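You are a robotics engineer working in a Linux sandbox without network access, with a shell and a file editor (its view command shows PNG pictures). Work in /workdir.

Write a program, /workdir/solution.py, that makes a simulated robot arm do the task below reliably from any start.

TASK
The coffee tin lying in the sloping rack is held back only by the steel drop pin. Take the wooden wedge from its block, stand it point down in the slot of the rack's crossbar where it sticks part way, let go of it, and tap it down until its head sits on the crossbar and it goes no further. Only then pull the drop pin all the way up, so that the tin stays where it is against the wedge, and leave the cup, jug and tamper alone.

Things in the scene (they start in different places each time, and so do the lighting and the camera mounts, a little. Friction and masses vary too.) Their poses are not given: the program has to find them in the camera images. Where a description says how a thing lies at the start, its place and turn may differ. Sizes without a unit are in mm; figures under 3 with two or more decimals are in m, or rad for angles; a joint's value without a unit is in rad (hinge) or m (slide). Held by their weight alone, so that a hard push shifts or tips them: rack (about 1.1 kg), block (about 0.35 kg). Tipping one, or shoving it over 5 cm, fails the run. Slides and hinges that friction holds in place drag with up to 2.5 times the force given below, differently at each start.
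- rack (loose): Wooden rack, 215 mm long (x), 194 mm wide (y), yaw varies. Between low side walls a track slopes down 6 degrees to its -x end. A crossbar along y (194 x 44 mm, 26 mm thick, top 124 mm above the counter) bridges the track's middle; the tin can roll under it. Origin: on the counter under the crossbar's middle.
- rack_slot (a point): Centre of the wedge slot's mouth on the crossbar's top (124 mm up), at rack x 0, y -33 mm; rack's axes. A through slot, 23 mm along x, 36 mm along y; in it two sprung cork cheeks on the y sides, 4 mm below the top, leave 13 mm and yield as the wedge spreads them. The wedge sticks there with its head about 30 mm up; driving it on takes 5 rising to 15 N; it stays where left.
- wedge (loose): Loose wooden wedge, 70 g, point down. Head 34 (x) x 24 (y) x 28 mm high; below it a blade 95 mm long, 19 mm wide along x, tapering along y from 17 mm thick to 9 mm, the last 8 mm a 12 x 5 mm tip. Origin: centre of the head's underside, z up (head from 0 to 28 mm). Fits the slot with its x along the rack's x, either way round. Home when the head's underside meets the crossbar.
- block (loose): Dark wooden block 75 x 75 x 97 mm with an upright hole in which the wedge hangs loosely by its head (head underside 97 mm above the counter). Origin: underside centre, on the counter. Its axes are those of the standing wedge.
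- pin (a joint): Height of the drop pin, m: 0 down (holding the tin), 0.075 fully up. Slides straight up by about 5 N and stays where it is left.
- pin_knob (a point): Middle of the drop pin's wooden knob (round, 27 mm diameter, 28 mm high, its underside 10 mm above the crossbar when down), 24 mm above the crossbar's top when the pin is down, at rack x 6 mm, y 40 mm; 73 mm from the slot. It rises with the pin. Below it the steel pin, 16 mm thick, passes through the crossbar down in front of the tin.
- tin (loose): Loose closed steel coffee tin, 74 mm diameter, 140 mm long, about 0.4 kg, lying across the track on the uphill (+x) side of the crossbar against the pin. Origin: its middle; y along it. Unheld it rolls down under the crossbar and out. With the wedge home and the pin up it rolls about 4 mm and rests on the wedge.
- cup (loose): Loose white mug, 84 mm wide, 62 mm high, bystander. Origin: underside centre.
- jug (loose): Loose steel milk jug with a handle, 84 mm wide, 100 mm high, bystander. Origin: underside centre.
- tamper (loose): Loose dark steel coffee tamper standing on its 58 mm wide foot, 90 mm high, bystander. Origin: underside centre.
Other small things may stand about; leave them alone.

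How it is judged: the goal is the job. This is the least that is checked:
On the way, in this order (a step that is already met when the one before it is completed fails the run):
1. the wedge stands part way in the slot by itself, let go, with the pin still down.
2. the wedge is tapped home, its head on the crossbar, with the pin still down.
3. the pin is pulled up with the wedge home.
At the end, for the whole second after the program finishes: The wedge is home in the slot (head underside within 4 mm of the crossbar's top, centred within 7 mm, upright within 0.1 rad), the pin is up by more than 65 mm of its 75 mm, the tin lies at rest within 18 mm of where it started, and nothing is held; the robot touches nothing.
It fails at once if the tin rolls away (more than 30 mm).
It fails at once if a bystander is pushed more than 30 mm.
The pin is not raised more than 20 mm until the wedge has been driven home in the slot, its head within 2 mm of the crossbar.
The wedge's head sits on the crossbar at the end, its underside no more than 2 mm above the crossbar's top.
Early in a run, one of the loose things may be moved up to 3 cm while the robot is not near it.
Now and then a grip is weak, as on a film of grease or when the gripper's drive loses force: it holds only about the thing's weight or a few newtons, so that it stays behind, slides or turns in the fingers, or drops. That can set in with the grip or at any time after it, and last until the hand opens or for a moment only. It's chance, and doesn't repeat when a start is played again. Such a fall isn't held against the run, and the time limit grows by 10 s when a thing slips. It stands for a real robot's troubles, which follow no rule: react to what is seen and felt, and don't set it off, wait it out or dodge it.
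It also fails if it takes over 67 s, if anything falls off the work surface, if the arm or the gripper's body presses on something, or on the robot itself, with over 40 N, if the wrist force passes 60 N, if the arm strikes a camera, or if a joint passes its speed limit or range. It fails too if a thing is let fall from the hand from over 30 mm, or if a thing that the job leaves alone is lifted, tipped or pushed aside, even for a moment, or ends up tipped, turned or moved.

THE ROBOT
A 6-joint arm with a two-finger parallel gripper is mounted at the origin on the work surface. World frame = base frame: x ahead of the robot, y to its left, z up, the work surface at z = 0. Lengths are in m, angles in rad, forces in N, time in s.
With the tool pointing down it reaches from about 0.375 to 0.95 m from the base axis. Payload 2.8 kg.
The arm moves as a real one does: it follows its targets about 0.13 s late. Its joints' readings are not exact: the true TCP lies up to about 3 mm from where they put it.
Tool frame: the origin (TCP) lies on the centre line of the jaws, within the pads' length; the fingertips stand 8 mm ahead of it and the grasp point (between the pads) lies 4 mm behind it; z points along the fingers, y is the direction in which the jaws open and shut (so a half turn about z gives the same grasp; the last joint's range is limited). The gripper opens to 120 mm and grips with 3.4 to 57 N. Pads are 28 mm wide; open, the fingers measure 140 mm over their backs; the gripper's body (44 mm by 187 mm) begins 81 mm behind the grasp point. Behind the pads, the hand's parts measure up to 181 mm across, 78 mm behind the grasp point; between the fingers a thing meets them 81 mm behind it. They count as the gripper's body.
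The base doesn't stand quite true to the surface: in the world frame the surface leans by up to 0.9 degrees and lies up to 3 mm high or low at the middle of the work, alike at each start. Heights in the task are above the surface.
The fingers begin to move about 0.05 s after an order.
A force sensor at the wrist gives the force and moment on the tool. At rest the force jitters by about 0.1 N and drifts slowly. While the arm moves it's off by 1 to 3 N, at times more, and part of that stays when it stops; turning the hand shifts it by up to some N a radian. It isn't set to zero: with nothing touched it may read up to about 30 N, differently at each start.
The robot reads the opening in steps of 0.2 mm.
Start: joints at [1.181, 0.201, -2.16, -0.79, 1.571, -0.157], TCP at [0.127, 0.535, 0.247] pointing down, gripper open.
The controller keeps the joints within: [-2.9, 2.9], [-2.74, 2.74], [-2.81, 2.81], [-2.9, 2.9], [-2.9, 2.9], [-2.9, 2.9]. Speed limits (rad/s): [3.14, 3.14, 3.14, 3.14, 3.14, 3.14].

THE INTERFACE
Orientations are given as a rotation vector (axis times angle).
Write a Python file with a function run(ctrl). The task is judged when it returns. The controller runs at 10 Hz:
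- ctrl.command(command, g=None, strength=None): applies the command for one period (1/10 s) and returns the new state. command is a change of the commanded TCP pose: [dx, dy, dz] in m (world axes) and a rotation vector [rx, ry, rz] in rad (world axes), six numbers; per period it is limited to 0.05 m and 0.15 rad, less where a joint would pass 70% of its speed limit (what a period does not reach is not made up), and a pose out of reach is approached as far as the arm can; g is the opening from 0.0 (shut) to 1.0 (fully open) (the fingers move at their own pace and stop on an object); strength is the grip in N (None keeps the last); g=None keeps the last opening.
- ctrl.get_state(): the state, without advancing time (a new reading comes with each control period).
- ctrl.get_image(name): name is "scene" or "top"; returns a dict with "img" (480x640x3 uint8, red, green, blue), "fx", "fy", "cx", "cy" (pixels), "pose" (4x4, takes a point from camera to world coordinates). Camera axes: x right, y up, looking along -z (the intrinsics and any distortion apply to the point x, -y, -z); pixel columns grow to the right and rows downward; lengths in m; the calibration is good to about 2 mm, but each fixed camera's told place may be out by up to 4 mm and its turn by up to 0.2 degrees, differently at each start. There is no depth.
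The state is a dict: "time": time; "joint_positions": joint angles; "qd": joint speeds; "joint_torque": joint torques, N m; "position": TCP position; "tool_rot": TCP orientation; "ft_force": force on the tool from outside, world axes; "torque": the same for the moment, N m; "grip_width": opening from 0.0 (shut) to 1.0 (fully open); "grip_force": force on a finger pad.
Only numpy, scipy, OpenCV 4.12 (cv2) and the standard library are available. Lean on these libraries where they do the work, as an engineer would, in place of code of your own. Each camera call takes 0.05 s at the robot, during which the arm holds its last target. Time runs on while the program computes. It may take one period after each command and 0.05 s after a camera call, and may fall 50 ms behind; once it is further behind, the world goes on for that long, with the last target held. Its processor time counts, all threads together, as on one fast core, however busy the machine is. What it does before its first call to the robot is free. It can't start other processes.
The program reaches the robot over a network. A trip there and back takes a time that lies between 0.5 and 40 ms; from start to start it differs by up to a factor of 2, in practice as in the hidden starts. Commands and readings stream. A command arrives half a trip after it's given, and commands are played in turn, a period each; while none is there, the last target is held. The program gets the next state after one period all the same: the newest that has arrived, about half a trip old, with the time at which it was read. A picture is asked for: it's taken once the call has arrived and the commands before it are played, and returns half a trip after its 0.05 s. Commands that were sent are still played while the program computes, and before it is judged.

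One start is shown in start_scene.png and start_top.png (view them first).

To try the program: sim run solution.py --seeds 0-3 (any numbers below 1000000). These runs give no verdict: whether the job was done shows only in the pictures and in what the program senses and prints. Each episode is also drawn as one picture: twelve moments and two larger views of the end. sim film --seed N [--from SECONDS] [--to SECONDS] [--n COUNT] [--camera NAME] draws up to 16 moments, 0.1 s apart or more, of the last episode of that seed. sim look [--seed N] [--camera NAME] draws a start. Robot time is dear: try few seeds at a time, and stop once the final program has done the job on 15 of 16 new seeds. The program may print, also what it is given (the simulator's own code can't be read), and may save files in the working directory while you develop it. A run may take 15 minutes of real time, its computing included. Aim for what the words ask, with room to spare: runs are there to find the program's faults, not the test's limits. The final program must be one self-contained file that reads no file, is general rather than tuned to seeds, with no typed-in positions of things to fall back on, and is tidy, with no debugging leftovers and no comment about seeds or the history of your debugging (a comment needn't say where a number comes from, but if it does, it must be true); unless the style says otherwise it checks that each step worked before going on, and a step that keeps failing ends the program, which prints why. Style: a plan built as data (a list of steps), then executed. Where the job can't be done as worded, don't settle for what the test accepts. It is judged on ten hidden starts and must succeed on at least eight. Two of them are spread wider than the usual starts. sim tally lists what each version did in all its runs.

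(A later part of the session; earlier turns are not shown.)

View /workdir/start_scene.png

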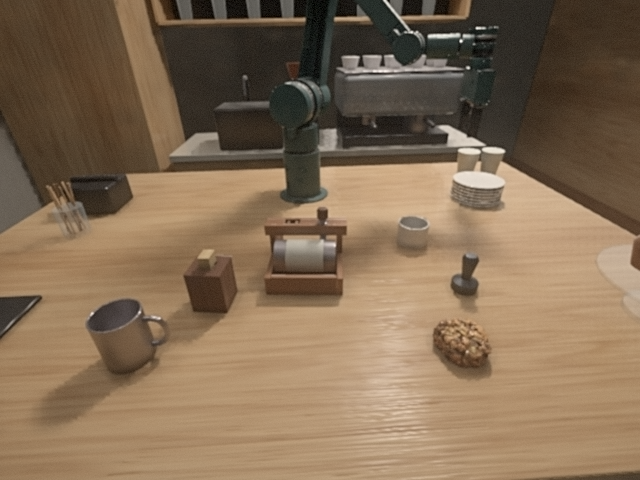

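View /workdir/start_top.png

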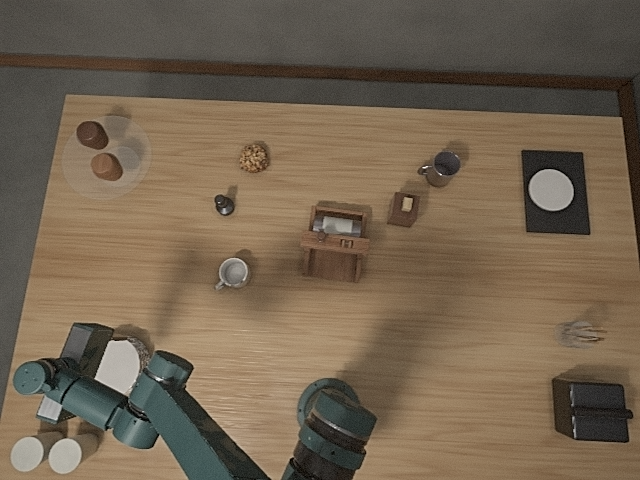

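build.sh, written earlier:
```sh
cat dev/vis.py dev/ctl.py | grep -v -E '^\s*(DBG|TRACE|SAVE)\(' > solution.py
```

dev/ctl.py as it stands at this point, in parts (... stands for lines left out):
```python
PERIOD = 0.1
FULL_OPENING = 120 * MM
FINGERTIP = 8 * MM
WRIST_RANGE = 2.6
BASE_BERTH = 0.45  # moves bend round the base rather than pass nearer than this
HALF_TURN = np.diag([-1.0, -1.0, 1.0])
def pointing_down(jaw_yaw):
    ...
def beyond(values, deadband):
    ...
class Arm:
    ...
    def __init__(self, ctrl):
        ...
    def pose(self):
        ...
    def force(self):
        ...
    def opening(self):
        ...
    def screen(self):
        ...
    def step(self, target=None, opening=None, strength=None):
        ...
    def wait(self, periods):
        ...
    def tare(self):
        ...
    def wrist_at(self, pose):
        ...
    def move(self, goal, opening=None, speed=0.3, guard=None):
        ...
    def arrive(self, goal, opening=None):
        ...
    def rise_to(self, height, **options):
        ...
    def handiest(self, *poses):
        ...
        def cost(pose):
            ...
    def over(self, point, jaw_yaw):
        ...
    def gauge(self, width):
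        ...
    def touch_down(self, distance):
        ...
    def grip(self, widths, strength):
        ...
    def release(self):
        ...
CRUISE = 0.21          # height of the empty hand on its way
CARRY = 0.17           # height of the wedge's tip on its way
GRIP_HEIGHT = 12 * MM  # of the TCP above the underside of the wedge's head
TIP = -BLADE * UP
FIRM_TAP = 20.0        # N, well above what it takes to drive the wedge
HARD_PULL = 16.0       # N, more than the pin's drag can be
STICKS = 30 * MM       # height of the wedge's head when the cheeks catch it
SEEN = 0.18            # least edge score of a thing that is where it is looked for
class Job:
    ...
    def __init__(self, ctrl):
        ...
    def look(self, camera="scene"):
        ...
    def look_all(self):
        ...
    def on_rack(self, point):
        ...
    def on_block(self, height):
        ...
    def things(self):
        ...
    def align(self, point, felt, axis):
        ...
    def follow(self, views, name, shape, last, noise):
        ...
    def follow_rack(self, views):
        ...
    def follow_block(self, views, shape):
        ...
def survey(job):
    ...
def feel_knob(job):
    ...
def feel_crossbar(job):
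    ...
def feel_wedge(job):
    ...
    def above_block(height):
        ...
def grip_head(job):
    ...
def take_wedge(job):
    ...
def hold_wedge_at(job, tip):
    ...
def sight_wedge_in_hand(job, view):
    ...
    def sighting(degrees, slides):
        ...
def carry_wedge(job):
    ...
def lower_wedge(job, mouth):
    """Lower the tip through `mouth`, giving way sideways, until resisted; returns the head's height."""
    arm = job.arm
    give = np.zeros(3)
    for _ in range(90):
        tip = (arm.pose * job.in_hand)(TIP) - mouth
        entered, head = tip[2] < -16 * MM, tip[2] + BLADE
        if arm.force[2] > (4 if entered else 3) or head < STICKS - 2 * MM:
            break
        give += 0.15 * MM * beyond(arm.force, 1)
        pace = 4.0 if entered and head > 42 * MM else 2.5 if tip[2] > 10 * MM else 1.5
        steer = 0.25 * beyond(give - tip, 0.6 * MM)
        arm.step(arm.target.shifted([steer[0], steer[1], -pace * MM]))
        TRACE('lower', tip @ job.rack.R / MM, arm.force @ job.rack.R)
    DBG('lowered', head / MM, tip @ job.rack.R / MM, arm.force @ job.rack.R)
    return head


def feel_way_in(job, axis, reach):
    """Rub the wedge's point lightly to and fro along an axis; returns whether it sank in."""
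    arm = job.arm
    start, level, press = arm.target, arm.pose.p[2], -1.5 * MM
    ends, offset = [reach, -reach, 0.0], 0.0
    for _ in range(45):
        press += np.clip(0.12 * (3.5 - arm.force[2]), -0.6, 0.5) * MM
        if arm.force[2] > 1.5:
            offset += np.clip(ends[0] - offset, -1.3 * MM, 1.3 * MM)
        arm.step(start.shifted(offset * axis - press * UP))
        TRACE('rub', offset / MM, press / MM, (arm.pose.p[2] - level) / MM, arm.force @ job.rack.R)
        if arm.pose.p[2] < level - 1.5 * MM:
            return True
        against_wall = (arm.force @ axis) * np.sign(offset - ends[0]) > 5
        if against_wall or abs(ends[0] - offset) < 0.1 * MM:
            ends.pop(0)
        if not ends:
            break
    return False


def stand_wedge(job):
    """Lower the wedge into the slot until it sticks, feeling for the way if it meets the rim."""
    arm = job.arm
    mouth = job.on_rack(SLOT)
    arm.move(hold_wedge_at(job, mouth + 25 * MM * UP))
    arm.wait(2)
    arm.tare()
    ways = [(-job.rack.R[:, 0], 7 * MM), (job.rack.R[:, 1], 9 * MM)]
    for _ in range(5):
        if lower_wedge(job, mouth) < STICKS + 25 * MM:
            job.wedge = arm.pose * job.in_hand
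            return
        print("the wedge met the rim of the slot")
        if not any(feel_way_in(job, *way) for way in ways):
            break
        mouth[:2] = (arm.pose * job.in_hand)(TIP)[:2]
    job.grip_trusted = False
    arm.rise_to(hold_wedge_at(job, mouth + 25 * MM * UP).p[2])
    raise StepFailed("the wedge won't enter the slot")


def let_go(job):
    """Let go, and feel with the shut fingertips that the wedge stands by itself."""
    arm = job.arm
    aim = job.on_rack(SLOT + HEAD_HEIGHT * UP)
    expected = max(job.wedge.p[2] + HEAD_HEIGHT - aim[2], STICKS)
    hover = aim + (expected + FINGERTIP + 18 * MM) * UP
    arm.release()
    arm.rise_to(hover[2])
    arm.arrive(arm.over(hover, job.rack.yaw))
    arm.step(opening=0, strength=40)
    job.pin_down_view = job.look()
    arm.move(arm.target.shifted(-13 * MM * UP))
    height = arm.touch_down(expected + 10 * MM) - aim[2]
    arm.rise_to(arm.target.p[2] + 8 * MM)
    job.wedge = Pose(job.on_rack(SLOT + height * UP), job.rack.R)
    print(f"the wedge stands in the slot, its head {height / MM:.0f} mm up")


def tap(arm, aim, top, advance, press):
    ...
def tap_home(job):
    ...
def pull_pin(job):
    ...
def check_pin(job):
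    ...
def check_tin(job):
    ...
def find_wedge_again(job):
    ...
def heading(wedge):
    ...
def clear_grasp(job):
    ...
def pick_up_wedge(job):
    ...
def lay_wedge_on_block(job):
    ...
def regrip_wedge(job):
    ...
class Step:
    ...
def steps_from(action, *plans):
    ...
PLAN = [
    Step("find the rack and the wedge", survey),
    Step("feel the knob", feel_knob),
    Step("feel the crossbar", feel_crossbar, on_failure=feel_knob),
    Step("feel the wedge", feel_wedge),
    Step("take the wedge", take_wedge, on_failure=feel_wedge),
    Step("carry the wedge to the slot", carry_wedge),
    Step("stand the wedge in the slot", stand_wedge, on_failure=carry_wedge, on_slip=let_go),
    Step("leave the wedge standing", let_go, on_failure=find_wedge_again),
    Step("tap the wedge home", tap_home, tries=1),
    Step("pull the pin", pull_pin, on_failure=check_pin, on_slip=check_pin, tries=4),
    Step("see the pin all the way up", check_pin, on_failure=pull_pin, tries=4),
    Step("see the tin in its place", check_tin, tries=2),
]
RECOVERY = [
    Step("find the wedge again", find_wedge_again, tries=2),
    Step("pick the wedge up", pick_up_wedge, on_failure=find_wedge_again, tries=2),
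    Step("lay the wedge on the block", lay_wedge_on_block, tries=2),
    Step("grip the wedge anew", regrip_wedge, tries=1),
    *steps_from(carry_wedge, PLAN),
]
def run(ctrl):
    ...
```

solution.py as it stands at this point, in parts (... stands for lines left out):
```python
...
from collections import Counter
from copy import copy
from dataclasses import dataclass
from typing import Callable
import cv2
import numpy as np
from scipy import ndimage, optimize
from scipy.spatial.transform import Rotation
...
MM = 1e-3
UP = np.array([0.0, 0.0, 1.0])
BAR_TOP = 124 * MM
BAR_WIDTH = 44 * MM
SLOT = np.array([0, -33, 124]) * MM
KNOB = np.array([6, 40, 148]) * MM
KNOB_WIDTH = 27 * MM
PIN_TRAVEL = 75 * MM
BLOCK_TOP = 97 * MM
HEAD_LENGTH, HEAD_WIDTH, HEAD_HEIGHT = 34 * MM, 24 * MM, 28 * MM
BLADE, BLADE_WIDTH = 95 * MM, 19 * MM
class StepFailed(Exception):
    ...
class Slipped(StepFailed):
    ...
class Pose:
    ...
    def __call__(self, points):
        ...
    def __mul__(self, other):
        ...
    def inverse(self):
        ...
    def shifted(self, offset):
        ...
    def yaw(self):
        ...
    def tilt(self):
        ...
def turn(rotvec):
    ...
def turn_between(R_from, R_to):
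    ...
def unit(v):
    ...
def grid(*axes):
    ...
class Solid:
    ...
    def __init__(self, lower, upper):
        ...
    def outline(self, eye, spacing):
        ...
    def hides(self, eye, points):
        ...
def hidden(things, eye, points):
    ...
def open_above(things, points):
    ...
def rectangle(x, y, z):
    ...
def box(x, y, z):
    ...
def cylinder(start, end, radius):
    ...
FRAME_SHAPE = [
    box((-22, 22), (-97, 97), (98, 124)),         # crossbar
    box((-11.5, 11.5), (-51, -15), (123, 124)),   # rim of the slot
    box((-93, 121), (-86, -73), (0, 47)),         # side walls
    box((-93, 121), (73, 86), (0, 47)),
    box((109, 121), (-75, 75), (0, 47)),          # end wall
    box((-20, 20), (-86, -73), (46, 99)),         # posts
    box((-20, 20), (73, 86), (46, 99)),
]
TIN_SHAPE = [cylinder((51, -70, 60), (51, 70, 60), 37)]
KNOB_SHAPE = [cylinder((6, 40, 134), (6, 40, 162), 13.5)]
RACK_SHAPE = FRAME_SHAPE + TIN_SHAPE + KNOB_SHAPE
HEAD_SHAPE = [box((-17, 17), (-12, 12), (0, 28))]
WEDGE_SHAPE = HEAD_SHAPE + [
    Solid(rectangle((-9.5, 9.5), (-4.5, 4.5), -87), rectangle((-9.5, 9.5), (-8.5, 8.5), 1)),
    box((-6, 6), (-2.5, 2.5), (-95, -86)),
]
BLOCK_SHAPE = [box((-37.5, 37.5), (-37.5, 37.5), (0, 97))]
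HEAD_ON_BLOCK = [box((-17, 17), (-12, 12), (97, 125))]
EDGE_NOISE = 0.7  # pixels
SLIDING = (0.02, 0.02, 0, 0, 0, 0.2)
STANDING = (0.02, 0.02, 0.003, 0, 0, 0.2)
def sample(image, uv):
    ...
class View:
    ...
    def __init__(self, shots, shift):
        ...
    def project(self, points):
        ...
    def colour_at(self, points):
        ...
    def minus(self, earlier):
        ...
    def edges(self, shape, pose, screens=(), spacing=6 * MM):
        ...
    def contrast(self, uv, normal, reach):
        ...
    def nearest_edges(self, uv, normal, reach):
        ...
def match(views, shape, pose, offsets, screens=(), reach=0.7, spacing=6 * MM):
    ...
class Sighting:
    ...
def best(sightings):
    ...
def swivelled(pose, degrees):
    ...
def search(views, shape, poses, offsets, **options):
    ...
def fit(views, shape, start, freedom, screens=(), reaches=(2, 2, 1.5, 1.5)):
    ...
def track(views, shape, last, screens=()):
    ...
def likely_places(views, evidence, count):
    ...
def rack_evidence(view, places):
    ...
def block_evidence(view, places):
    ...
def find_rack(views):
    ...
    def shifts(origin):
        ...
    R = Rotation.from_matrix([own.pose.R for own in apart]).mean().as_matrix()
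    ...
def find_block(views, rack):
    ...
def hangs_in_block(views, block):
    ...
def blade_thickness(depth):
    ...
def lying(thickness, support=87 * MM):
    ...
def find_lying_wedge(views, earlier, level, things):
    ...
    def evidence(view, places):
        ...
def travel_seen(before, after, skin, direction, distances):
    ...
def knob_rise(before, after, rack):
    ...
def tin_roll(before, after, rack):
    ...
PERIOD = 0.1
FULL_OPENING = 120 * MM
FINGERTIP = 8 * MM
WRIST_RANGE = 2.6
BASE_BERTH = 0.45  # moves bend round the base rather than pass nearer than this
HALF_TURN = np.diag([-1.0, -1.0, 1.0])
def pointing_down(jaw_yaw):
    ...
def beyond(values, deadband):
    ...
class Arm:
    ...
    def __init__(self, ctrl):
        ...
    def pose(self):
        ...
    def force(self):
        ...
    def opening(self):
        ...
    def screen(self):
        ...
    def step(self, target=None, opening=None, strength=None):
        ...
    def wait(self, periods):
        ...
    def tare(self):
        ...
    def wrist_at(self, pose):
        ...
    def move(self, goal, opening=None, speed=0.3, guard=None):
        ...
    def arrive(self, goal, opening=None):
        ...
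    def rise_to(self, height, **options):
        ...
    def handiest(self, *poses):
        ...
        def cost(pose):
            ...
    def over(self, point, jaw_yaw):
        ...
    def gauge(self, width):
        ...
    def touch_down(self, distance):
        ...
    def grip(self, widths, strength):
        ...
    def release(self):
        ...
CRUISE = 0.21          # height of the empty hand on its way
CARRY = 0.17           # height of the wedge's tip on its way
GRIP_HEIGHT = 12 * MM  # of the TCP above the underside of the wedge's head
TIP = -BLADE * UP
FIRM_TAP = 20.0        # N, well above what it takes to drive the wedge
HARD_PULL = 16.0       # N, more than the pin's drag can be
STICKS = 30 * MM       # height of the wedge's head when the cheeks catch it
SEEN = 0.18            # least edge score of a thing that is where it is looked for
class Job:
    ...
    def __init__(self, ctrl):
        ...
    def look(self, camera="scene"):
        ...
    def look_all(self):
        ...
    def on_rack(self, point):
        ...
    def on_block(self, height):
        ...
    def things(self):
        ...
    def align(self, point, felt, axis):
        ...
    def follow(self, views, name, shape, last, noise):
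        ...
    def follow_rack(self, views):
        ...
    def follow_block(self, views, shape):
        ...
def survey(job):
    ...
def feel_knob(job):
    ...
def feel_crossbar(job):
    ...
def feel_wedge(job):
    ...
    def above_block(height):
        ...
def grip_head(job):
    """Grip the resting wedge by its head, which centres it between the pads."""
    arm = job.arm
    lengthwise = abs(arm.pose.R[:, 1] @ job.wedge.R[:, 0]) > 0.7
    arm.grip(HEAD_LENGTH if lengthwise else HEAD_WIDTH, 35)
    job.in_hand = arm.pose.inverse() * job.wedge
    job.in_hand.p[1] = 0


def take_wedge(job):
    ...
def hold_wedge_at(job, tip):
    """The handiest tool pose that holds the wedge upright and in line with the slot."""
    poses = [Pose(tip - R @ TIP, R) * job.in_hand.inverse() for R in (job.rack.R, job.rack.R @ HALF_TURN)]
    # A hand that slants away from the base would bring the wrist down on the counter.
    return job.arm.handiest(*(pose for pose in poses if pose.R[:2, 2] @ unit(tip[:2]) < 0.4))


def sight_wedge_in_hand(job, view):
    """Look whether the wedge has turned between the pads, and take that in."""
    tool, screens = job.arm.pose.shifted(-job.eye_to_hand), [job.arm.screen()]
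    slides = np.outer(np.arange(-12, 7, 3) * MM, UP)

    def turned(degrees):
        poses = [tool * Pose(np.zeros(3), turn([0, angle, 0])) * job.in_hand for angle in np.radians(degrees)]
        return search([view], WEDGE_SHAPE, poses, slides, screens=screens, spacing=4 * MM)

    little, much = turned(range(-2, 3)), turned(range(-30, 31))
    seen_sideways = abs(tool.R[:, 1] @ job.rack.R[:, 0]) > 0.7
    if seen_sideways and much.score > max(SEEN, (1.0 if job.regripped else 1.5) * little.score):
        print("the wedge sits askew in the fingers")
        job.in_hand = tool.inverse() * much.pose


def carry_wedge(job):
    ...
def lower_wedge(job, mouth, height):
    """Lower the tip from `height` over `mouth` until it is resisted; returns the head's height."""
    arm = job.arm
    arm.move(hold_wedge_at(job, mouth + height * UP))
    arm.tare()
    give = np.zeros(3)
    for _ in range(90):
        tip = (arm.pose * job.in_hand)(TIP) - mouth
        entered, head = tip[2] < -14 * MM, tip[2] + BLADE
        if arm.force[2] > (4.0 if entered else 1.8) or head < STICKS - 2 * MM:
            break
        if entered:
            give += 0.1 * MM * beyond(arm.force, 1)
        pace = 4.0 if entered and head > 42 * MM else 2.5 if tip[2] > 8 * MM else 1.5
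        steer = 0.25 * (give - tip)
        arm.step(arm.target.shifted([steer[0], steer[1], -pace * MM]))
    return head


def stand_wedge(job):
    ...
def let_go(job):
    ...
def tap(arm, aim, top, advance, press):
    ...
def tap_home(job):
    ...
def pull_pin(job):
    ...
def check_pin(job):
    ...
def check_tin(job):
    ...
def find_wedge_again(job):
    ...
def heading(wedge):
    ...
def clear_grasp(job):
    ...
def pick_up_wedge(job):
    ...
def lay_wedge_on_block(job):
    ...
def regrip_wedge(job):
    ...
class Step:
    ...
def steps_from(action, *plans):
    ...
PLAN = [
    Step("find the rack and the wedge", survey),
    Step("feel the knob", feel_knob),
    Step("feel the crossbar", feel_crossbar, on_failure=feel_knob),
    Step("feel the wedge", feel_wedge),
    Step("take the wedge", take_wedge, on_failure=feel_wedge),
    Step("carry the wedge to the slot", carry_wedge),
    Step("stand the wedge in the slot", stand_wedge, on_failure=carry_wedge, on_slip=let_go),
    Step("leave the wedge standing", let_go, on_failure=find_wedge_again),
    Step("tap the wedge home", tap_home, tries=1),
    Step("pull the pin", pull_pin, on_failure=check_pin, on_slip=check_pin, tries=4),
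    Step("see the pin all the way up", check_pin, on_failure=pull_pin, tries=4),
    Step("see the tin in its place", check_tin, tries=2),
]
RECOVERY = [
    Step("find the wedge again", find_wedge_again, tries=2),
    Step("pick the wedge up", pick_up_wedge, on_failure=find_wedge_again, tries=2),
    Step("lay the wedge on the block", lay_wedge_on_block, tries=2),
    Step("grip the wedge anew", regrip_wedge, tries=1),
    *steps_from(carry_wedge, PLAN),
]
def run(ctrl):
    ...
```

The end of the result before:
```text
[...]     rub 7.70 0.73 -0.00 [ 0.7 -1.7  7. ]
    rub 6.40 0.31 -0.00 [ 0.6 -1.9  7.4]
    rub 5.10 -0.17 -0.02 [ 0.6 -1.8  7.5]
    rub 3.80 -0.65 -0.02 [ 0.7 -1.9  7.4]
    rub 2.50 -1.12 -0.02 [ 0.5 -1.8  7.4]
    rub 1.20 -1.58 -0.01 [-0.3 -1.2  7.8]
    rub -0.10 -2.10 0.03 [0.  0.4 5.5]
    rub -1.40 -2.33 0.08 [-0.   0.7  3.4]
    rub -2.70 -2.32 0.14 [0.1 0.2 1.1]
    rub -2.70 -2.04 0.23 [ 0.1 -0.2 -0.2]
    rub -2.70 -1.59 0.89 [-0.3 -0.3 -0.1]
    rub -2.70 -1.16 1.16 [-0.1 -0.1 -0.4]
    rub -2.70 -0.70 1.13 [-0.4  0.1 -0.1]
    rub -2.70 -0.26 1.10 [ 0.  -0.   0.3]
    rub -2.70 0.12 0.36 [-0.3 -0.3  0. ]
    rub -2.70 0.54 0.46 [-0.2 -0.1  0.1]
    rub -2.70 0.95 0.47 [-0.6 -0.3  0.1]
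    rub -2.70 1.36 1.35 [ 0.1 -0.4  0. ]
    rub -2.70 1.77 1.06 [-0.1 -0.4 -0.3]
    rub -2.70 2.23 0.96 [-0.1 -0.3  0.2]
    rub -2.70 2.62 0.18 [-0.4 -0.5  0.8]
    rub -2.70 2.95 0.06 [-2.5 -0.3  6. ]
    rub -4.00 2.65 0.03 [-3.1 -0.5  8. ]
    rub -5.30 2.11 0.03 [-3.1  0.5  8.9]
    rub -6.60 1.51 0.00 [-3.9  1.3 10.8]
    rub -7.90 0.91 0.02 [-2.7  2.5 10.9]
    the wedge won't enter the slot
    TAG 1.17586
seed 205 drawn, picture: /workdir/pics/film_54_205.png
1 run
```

```bash
cd /workdir; python3 - <<'E'
def rep(a,b,new):
    global s
    i=s.index(a); j=s.index(b,i); s=s[:i]+new+s[j:]
def sub(a,b):
    global s
    assert a in s,a; s=s.replace(a,b)
s=open('dev/ctl.py').read()
rep('def feel_way_in','def let_go','''def stand_wedge(job):
    """Lower the wedge into the slot until it sticks; if it meets the rim, lift, look and aim anew."""
    arm = job.arm
    aims = [(0, 0), (-3, 0), (3, 0), (0, 3.5), (0, -3.5), (-6, 0), (6, 0)]
    for _ in range(len(aims)):
        head = lower_wedge(job, job.on_rack(SLOT + np.r_[aims[0], 0] * MM))
        if head < STICKS + 25 * MM:
            job.wedge = arm.pose * job.in_hand
            return
        print("the wedge met the rim of the slot")
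        arm.rise_to(arm.pose.p[2] + 26 * MM)
        arm.wait(2)
        believed, job.grip_trusted = job.in_hand(TIP), False
        sight_wedge_in_hand(job, job.look())
        if np.linalg.norm((arm.pose.R @ (job.in_hand(TIP) - believed))[:2]) < 2.5 * MM:
            aims.pop(0)
    raise StepFailed("the wedge won't enter the slot")


''')
sub("    give = np.zeros(3)\n","    arm.move(hold_wedge_at(job, mouth + 18 * MM * UP))\n    arm.wait(2)\n    arm.tare()\n    give = np.zeros(3)\n")
sub("        give += 0.15 * MM * beyond(arm.force, 1)\n","        if entered:\n            give += 0.15 * MM * beyond(arm.force, 1)\n")
open('dev/ctl.py','w').write(s)
E
sed -i 's/\[(3.5,0,0).*\]:/[(0,6,0),(3.5,0,0),(-3.5,-4,0)]:/' dev/inj2.py
cat dev/vis.py dev/ctl.py dev/dbg.py dev/inj2.py > dev/exp.py; sim run dev/exp.py --seeds 205,206 > dev/log5.txt; grep -v -E '^    (lower \[|==)' dev/log5.txt; grep 'lower \[' dev/log5.txt | head -16
```

```text
seed 205: ran (64.46 s, 1.03 s of it while the program computed)
  peaks (forces smoothed over 0.04 s; joint_speed as a share of its limit): {'wrist_N': 14.94, 'joint_speed': 0.46}
  printed:
    survey [650.3 139.9   0.5] -10.83 0.44 [ 343.9 -307.     6. ] 172.63 0.49
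    rack [-0.  -0.1  0. ] 0.02 0.36
    eye_to_hand [ 1.3  1.9 -2.2]
    block [-1.6 -1.4 -0. ] 1.40 0.45
    wedge y -0.75
    rack [-0.5 -0.4  0. ] 0.10 0.36
    TRIAL (0, 6, 0) 24.6417
    lowered 92.24 [ 0.9  0.8 -2.8] [-1.4 -0.2  3.7]
    the wedge met the rim of the slot
    the wedge's tip is seen 7 mm from where the grip put it
    lowered 35.21 [  0.7  -0.5 -59.8] [-0.9 -4.9  4.2]
    TRIAL (3.5, 0, 0) 32.7583
    lowered 100.46 [1.6 0.9 5.5] [-2.  -0.2  6.3]
    the wedge met the rim of the slot
    the wedge's tip is seen 10 mm from where the grip put it
    lowered 93.17 [ 1.7  0.9 -1.8] [-2.3 -0.4  7.2]
    the wedge met the rim of the slot
    the wedge's tip is seen 2 mm from where the grip put it
    lowered 27.83 [ -2.7   0.9 -67.2] [1.2 4.4 3.6]
    TRIAL (-3.5, -4, 0) 43.3083
    lowered 86.02 [ 0.8  0.6 -9. ] [-1.5  0.2  3.2]
    the wedge met the rim of the slot
    the wedge's tip is seen 6 mm from where the grip put it
    lowered 89.28 [ 0.8  0.8 -5.7] [-3.1 -0.6  8.9]
    the wedge met the rim of the slot
    the wedge's tip is seen 1 mm from where the grip put it
    lowered 85.96 [ 0.5  0.9 -9. ] [-6.  -1.4 11.3]
    the wedge met the rim of the slot
    the wedge's tip is seen 1 mm from where the grip put it
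    lowered 97.58 [0.5 0.5 2.6] [-1.2 -0.1  4.1]
    the wedge met the rim of the slot
    the wedge's tip is seen 6 mm from where the grip put it
    lowered 99.31 [0.3 0.7 4.3] [-3.5 -0.7  4.6]
    the wedge met the rim of the slot
    the wedge's tip is seen 1 mm from where the grip put it
    lowered 94.69 [ 0.2  0.7 -0.3] [-3.9 -0.5  4.6]
    the wedge met the rim of the slot
    the wedge's tip is seen 7 mm from where the grip put it
    lowered 84.40 [ -0.2   0.5 -10.6] [-0.9 -0.1  3.1]
    the wedge met the rim of the slot
    the wedge's tip is seen 1 mm from where the grip put it
    the wedge won't enter the slot
    done after 63.1 s
    TAG 1.17586
seed 206: ran (61.35 s, 0.98 s of it while the program computed)
  peaks (forces smoothed over 0.04 s; joint_speed as a share of its limit): {'wrist_N': 22.13, 'joint_speed': 0.53}
  printed:
    survey [515.8   5.   -0.1] -6.10 0.43 [ 536.2 -194.5   -0.9] 37.67 0.46
    rack [ 0.2  0.4 -0. ] -0.16 0.48
    eye_to_hand [1.3 1.4 0.2]
    block [-0.   0.4 -0. ] -1.08 0.45
    wedge y 0.37
    rack [-0.7  0.1 -0. ] -0.12 0.46
    TRIAL (0, 6, 0) 22.7833
    lowered 89.93 [ 0.3  0.4 -5.1] [-0.8 -0.   3.2]
    the wedge met the rim of the slot
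    the wedge's tip is seen 8 mm from where the grip put it
    lowered 34.22 [  1.1  -1.  -60.8] [-1.4 -2.7  5. ]
    TRIAL (3.5, 0, 0) 30.9167
    lowered 96.37 [0.6 0.1 1.4] [-2.9  0.3  8.6]
    the wedge met the rim of the slot
    the wedge's tip is seen 9 mm from where the grip put it
    lowered 92.57 [ 1.   0.2 -2.4] [-3.2 -0.2  8.1]
    the wedge met the rim of the slot
    the wedge's tip is seen 2 mm from where the grip put it
    lowered 86.55 [ 1.6  0.3 -8.5] [-3.9  0.   9.8]
    the wedge met the rim of the slot
    the wedge's tip is seen 1 mm from where the grip put it
    lowered 94.14 [ 0.2  0.2 -0.9] [-1.1  0.1  4.3]
    the wedge met the rim of the slot
    the wedge's tip is seen 18 mm from where the grip put it
    lowered 75.87 [  2.2   0.2 -19.1] [-4.8  0.7 15.3]
    the wedge met the rim of the slot
    the wedge's tip is seen 1 mm from where the grip put it
    lowered 74.94 [  1.2   0.1 -20.1] [-4.6  0.1 11.2]
    the wedge met the rim of the slot
    the wedge's tip is seen 2 mm from where the grip put it
    lowered 27.92 [ -0.4   0.8 -67.1] [0.1 4.7 2.5]
    TRIAL (-3.5, -4, 0) 54.7417
    lowered 26.53 [ -0.3   0.4 -68.5] [-0.9  3.9  2.8]
    done after 60.0 s
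    TAG 1.18930
seed 205 drawn, picture: /workdir/pics/film_56_205.png
seed 206 drawn, picture: /workdir/pics/film_56_206.png
2 run
    lower [ 0.4  0.6 19.1] [ 0.   0.4 -0.2]
    lower [ 0.4  0.6 19. ] [0.2 0.2 0.1]
    lower [ 0.8  0.7 17.9] [-0.3  0.3 -0. ]
    lower [ 0.   0.6 14.6] [0.2 1.  0.2]
    lower [ 0.1  0.5 12. ] [0.1 0.4 0.4]
    lower [0.1 0.5 9.6] [-0.   0.5 -0.1]
    lower [-0.   0.5  7.1] [-0.1  0.4 -0.2]
    lower [-0.   0.5  5.2] [-0.3 -0.   0.1]
    lower [0.2 0.6 3.9] [-0.2 -0.1 -0. ]
    lower [0.1 0.6 2.4] [ 0.  -0.1  0.1]
    lower [0.1 0.5 0.8] [-0.1 -0.   0.2]
    lower [ 0.1  0.5 -0.7] [-0.5  0.1  0.2]
    lower [ 0.1  0.5 -2.2] [-1.4 -0.2  3.7]
    lower [ 0.3  0.8 19.4] [-0.2  0.4  0.2]
    lower [ 0.5  0.7 19.2] [-0.2 -0.1  0.6]
    lower [ 0.5  0.7 17.4] [ 0.1 -0.3  0.2]
```

```bash
cd /workdir; python3 - <<'E'
def sub(a,b):
    global s
    assert a in s,a; s=s.replace(a,b)
s=open('dev/ctl.py').read()
sub("else HEAD_WIDTH, 35)","else HEAD_WIDTH, 52)")
sub('''def sight_wedge_in_hand(job, view):
    """Look whether the wedge has slid or turned between the pads, and take that in."""
''','''def sight_wedge_and_rack(job):
    """Look whether the rack has moved, or the wedge has slid or turned between the pads."""
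    job.arm.wait(2)
    view = job.look()
    job.follow_rack([view])
''')
sub('''    arm = job.arm
    arm.arrive(hold_wedge_at(job, job.on_rack(SLOT + (CARRY - BAR_TOP) * UP)))
    arm.wait(1)
    view = job.look()
    arm.wait(1)
    job.follow_rack([view])
    sight_wedge_in_hand(job, view)
    SAVE('carry', view, job.arm.screen(), job.in_hand, job.eye_to_hand, job.rack)
''','''    job.arm.arrive(hold_wedge_at(job, job.on_rack(SLOT + (CARRY - BAR_TOP) * UP)))
    sight_wedge_and_rack(job)
''')
sub("        arm.wait(2)\n        believed","        believed"); sub("sight_wedge_in_hand(job, job.look())","sight_wedge_and_rack(job)")
open('dev/ctl.py','w').write(s)
E
sh dev/build.sh; awk 'length>110' solution.py; grep -n -i -E 'seed|DBG|TRACE|pickle|open\(|regripped' solution.py
python3 - <<'E'
import re,ast
s=open('/workdir/solution.py').read()
names=[n.name for n in ast.walk(ast.parse(s)) if isinstance(n,(ast.FunctionDef,ast.ClassDef))]+re.findall(r'^([A-Z_]+) =',s,re.M)
print('unused',[n for n in names if len(re.findall(r'\b'+n+r'\b',s))<2])
E
sed -n '/^def sight_wedge/,/^def let_go/p' solution.py; sim run solution.py --seeds 300-307 | tee dev/f2.txt
```

```text
unused ['run', '__call__', '__mul__']
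def sight_wedge_and_rack(job):
    """Look whether the rack has moved, or the wedge has slid or turned between the pads."""
    job.arm.wait(2)
    view = job.look()
    job.follow_rack([view])
    tool, screens = job.arm.pose.shifted(-job.eye_to_hand), [job.arm.screen()]
    if abs(job.in_hand.R[1, 0]) < 0.7:
        return  # gripped across its width, it can only turn toward the camera, which doesn't show

    def sighting(degrees, slides):
        poses = [tool * Pose(np.zeros(3), turn([0, angle, 0])) * job.in_hand for angle in np.radians(degrees)]
        return search([view], WEDGE_SHAPE, poses, np.outer(slides, MM * UP), screens=screens, spacing=4 * MM)

    stayed = sighting(np.arange(-1, 1.1, 0.5), range(-6, 7, 3))
    moved = sighting(np.arange(-25, 25.1, 0.5), range(-21, 7, 3))
    if moved.score >= max(SEEN, (1.1 if job.grip_trusted else 1.0) * stayed.score):
        seen = fit([view], WEDGE_SHAPE, moved.pose, IN_FINGERS, screens).pose
        error = np.linalg.norm(seen(TIP) - (tool * job.in_hand)(TIP))
        print(f"the wedge's tip is seen {error / MM:.0f} mm from where the grip put it")
        job.in_hand = tool.inverse() * seen


def carry_wedge(job):
    job.arm.arrive(hold_wedge_at(job, job.on_rack(SLOT + (CARRY - BAR_TOP) * UP)))
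    sight_wedge_and_rack(job)


def lower_wedge(job, mouth):
    """Lower the tip through `mouth`, giving way sideways, until resisted; returns the head's height."""
    arm = job.arm
    arm.move(hold_wedge_at(job, mouth + 18 * MM * UP))
    arm.wait(2)
    arm.tare()
    give = np.zeros(3)
    for _ in range(90):
        tip = (arm.pose * job.in_hand)(TIP) - mouth
        entered, head = tip[2] < -16 * MM, tip[2] + BLADE
        if arm.force[2] > (4 if entered else 3) or head < STICKS - 2 * MM:
            break
        if entered:
            give += 0.15 * MM * beyond(arm.force, 1)
        pace = 4.0 if entered and head > 42 * MM else 2.5 if tip[2] > 10 * MM else 1.5
        steer = 0.25 * beyond(give - tip, 0.6 * MM)
        arm.step(arm.target.shifted([steer[0], steer[1], -pace * MM]))
    return head


def stand_wedge(job):
    """Lower the wedge into the slot until it sticks; if it meets the rim, lift, look and aim anew."""
    arm = job.arm
    aims = [(0, 0), (-3, 0), (3, 0), (0, 3.5), (0, -3.5), (-6, 0), (6, 0)]
    for _ in range(len(aims)):
        head = lower_wedge(job, job.on_rack(SLOT + np.r_[aims[0], 0] * MM))
        if head < STICKS + 25 * MM:
            job.wedge = arm.pose * job.in_hand
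            return
        print("the wedge met the rim of the slot")
        arm.rise_to(arm.pose.p[2] + 26 * MM)
        believed, job.grip_trusted = job.in_hand(TIP), False
        sight_wedge_and_rack(job)
        if np.linalg.norm((arm.pose.R @ (job.in_hand(TIP) - believed))[:2]) < 2.5 * MM:
            aims.pop(0)
    raise StepFailed("the wedge won't enter the slot")


def let_go(job):
seed 300: ran (46.2 s, 1.01 s of it while the program computed)
  peaks (forces smoothed over 0.04 s; joint_speed as a share of its limit): {'wrist_N': 18.17, 'joint_speed': 0.44}
  printed:
    the wedge stands in the slot, its head 29 mm up
    the wedge is home: head at -0.2 mm, no further at 20 N
    the pin is seen 75 mm up, its stop felt
    the tin rests against the wedge, 5 mm further down
    done after 44.6 s
seed 301: ran (43.96 s, 1.02 s of it while the program computed)
  peaks (forces smoothed over 0.04 s; joint_speed as a share of its limit): {'wrist_N': 22.45, 'joint_speed': 0.65}
  printed:
    the wedge stands in the slot, its head 26 mm up
    the wedge is home: head at -0.2 mm, no further at 21 N
    the pin is seen 77 mm up, its stop felt
    the tin rests against the wedge, 7 mm further down
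    done after 42.4 s
seed 302: ran (48.45 s, 0.99 s of it while the program computed)
  peaks (forces smoothed over 0.04 s; joint_speed as a share of its limit): {'wrist_N': 22.86, 'joint_speed': 0.47}
  printed:
    the wedge stands in the slot, its head 28 mm up
    the wedge is home: head at -0.3 mm, no further at 21 N
    the pin is seen 76 mm up, its stop felt
    the tin rests against the wedge, 7 mm further down
    done after 46.9 s
seed 303: ran (45.06 s, 0.97 s of it while the program computed)
  peaks (forces smoothed over 0.04 s; joint_speed as a share of its limit): {'wrist_N': 21.44, 'joint_speed': 0.47}
  printed:
    the wedge's tip is seen 3 mm from where the grip put it
    the wedge stands in the slot, its head 28 mm up
    the wedge is home: head at -0.2 mm, no further at 20 N
    the pin is seen 76 mm up, its stop felt
    the tin rests against the wedge, 7 mm further down
    done after 43.5 s
seed 304: ran (43.36 s, 1.02 s of it while the program computed)
  peaks (forces smoothed over 0.04 s; joint_speed as a share of its limit): {'wrist_N': 26.99, 'joint_speed': 0.58}
  printed:
    the wedge stands in the slot, its head 28 mm up
    the wedge is home: head at -0.2 mm, no further at 21 N
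    the pin is seen 78 mm up, its stop felt
    the tin rests against the wedge, 8 mm further down
    done after 41.8 s
seed 305: ran (45.38 s, 0.94 s of it while the program computed)
  peaks (forces smoothed over 0.04 s; joint_speed as a share of its limit): {'wrist_N': 20.76, 'joint_speed': 0.56}
  printed:
    weak grip: 16 N of 52 N
    the wedge stands in the slot, its head 29 mm up
    the wedge is home: head at -0.1 mm, no further at 20 N
    the pin is seen 77 mm up, its stop felt
    the tin rests against the wedge, 8 mm further down
    done after 43.8 s
seed 306: ran (45.08 s, 1.01 s of it while the program computed)
  peaks (forces smoothed over 0.04 s; joint_speed as a share of its limit): {'wrist_N': 26.73, 'joint_speed': 0.48}
  printed:
    the wedge stands in the slot, its head 29 mm up
    the wedge is home: head at -0.1 mm, no further at 25 N
    the pin is seen 76 mm up, its stop felt
    the tin rests against the wedge, 8 mm further down
    done after 43.5 s
seed 307: ran (48.67 s, 1.02 s of it while the program computed)
  peaks (forces smoothed over 0.04 s; joint_speed as a share of its limit): {'wrist_N': 22.95, 'joint_speed': 0.57}
  printed:
    the wedge stands in the slot, its head 29 mm up
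    the wedge is home: head at -0.3 mm, no further at 22 N
    the pin is seen 78 mm up, its stop felt
    the tin rests against the wedge, 7 mm further down
    done after 47.1 s
seed 300 drawn, picture: /workdir/pics/film_64_300.png
seed 301 drawn, picture: /workdir/pics/film_64_301.png
seed 302 drawn, picture: /workdir/pics/film_64_302.png
seed 303 drawn, picture: /workdir/pics/film_64_303.png
seed 304 drawn, picture: /workdir/pics/film_64_304.png
seed 305 drawn, picture: /workdir/pics/film_64_305.png
seed 306 drawn, picture: /workdir/pics/film_64_306.png
seed 307 drawn, picture: /workdir/pics/film_64_307.png
8 run
```

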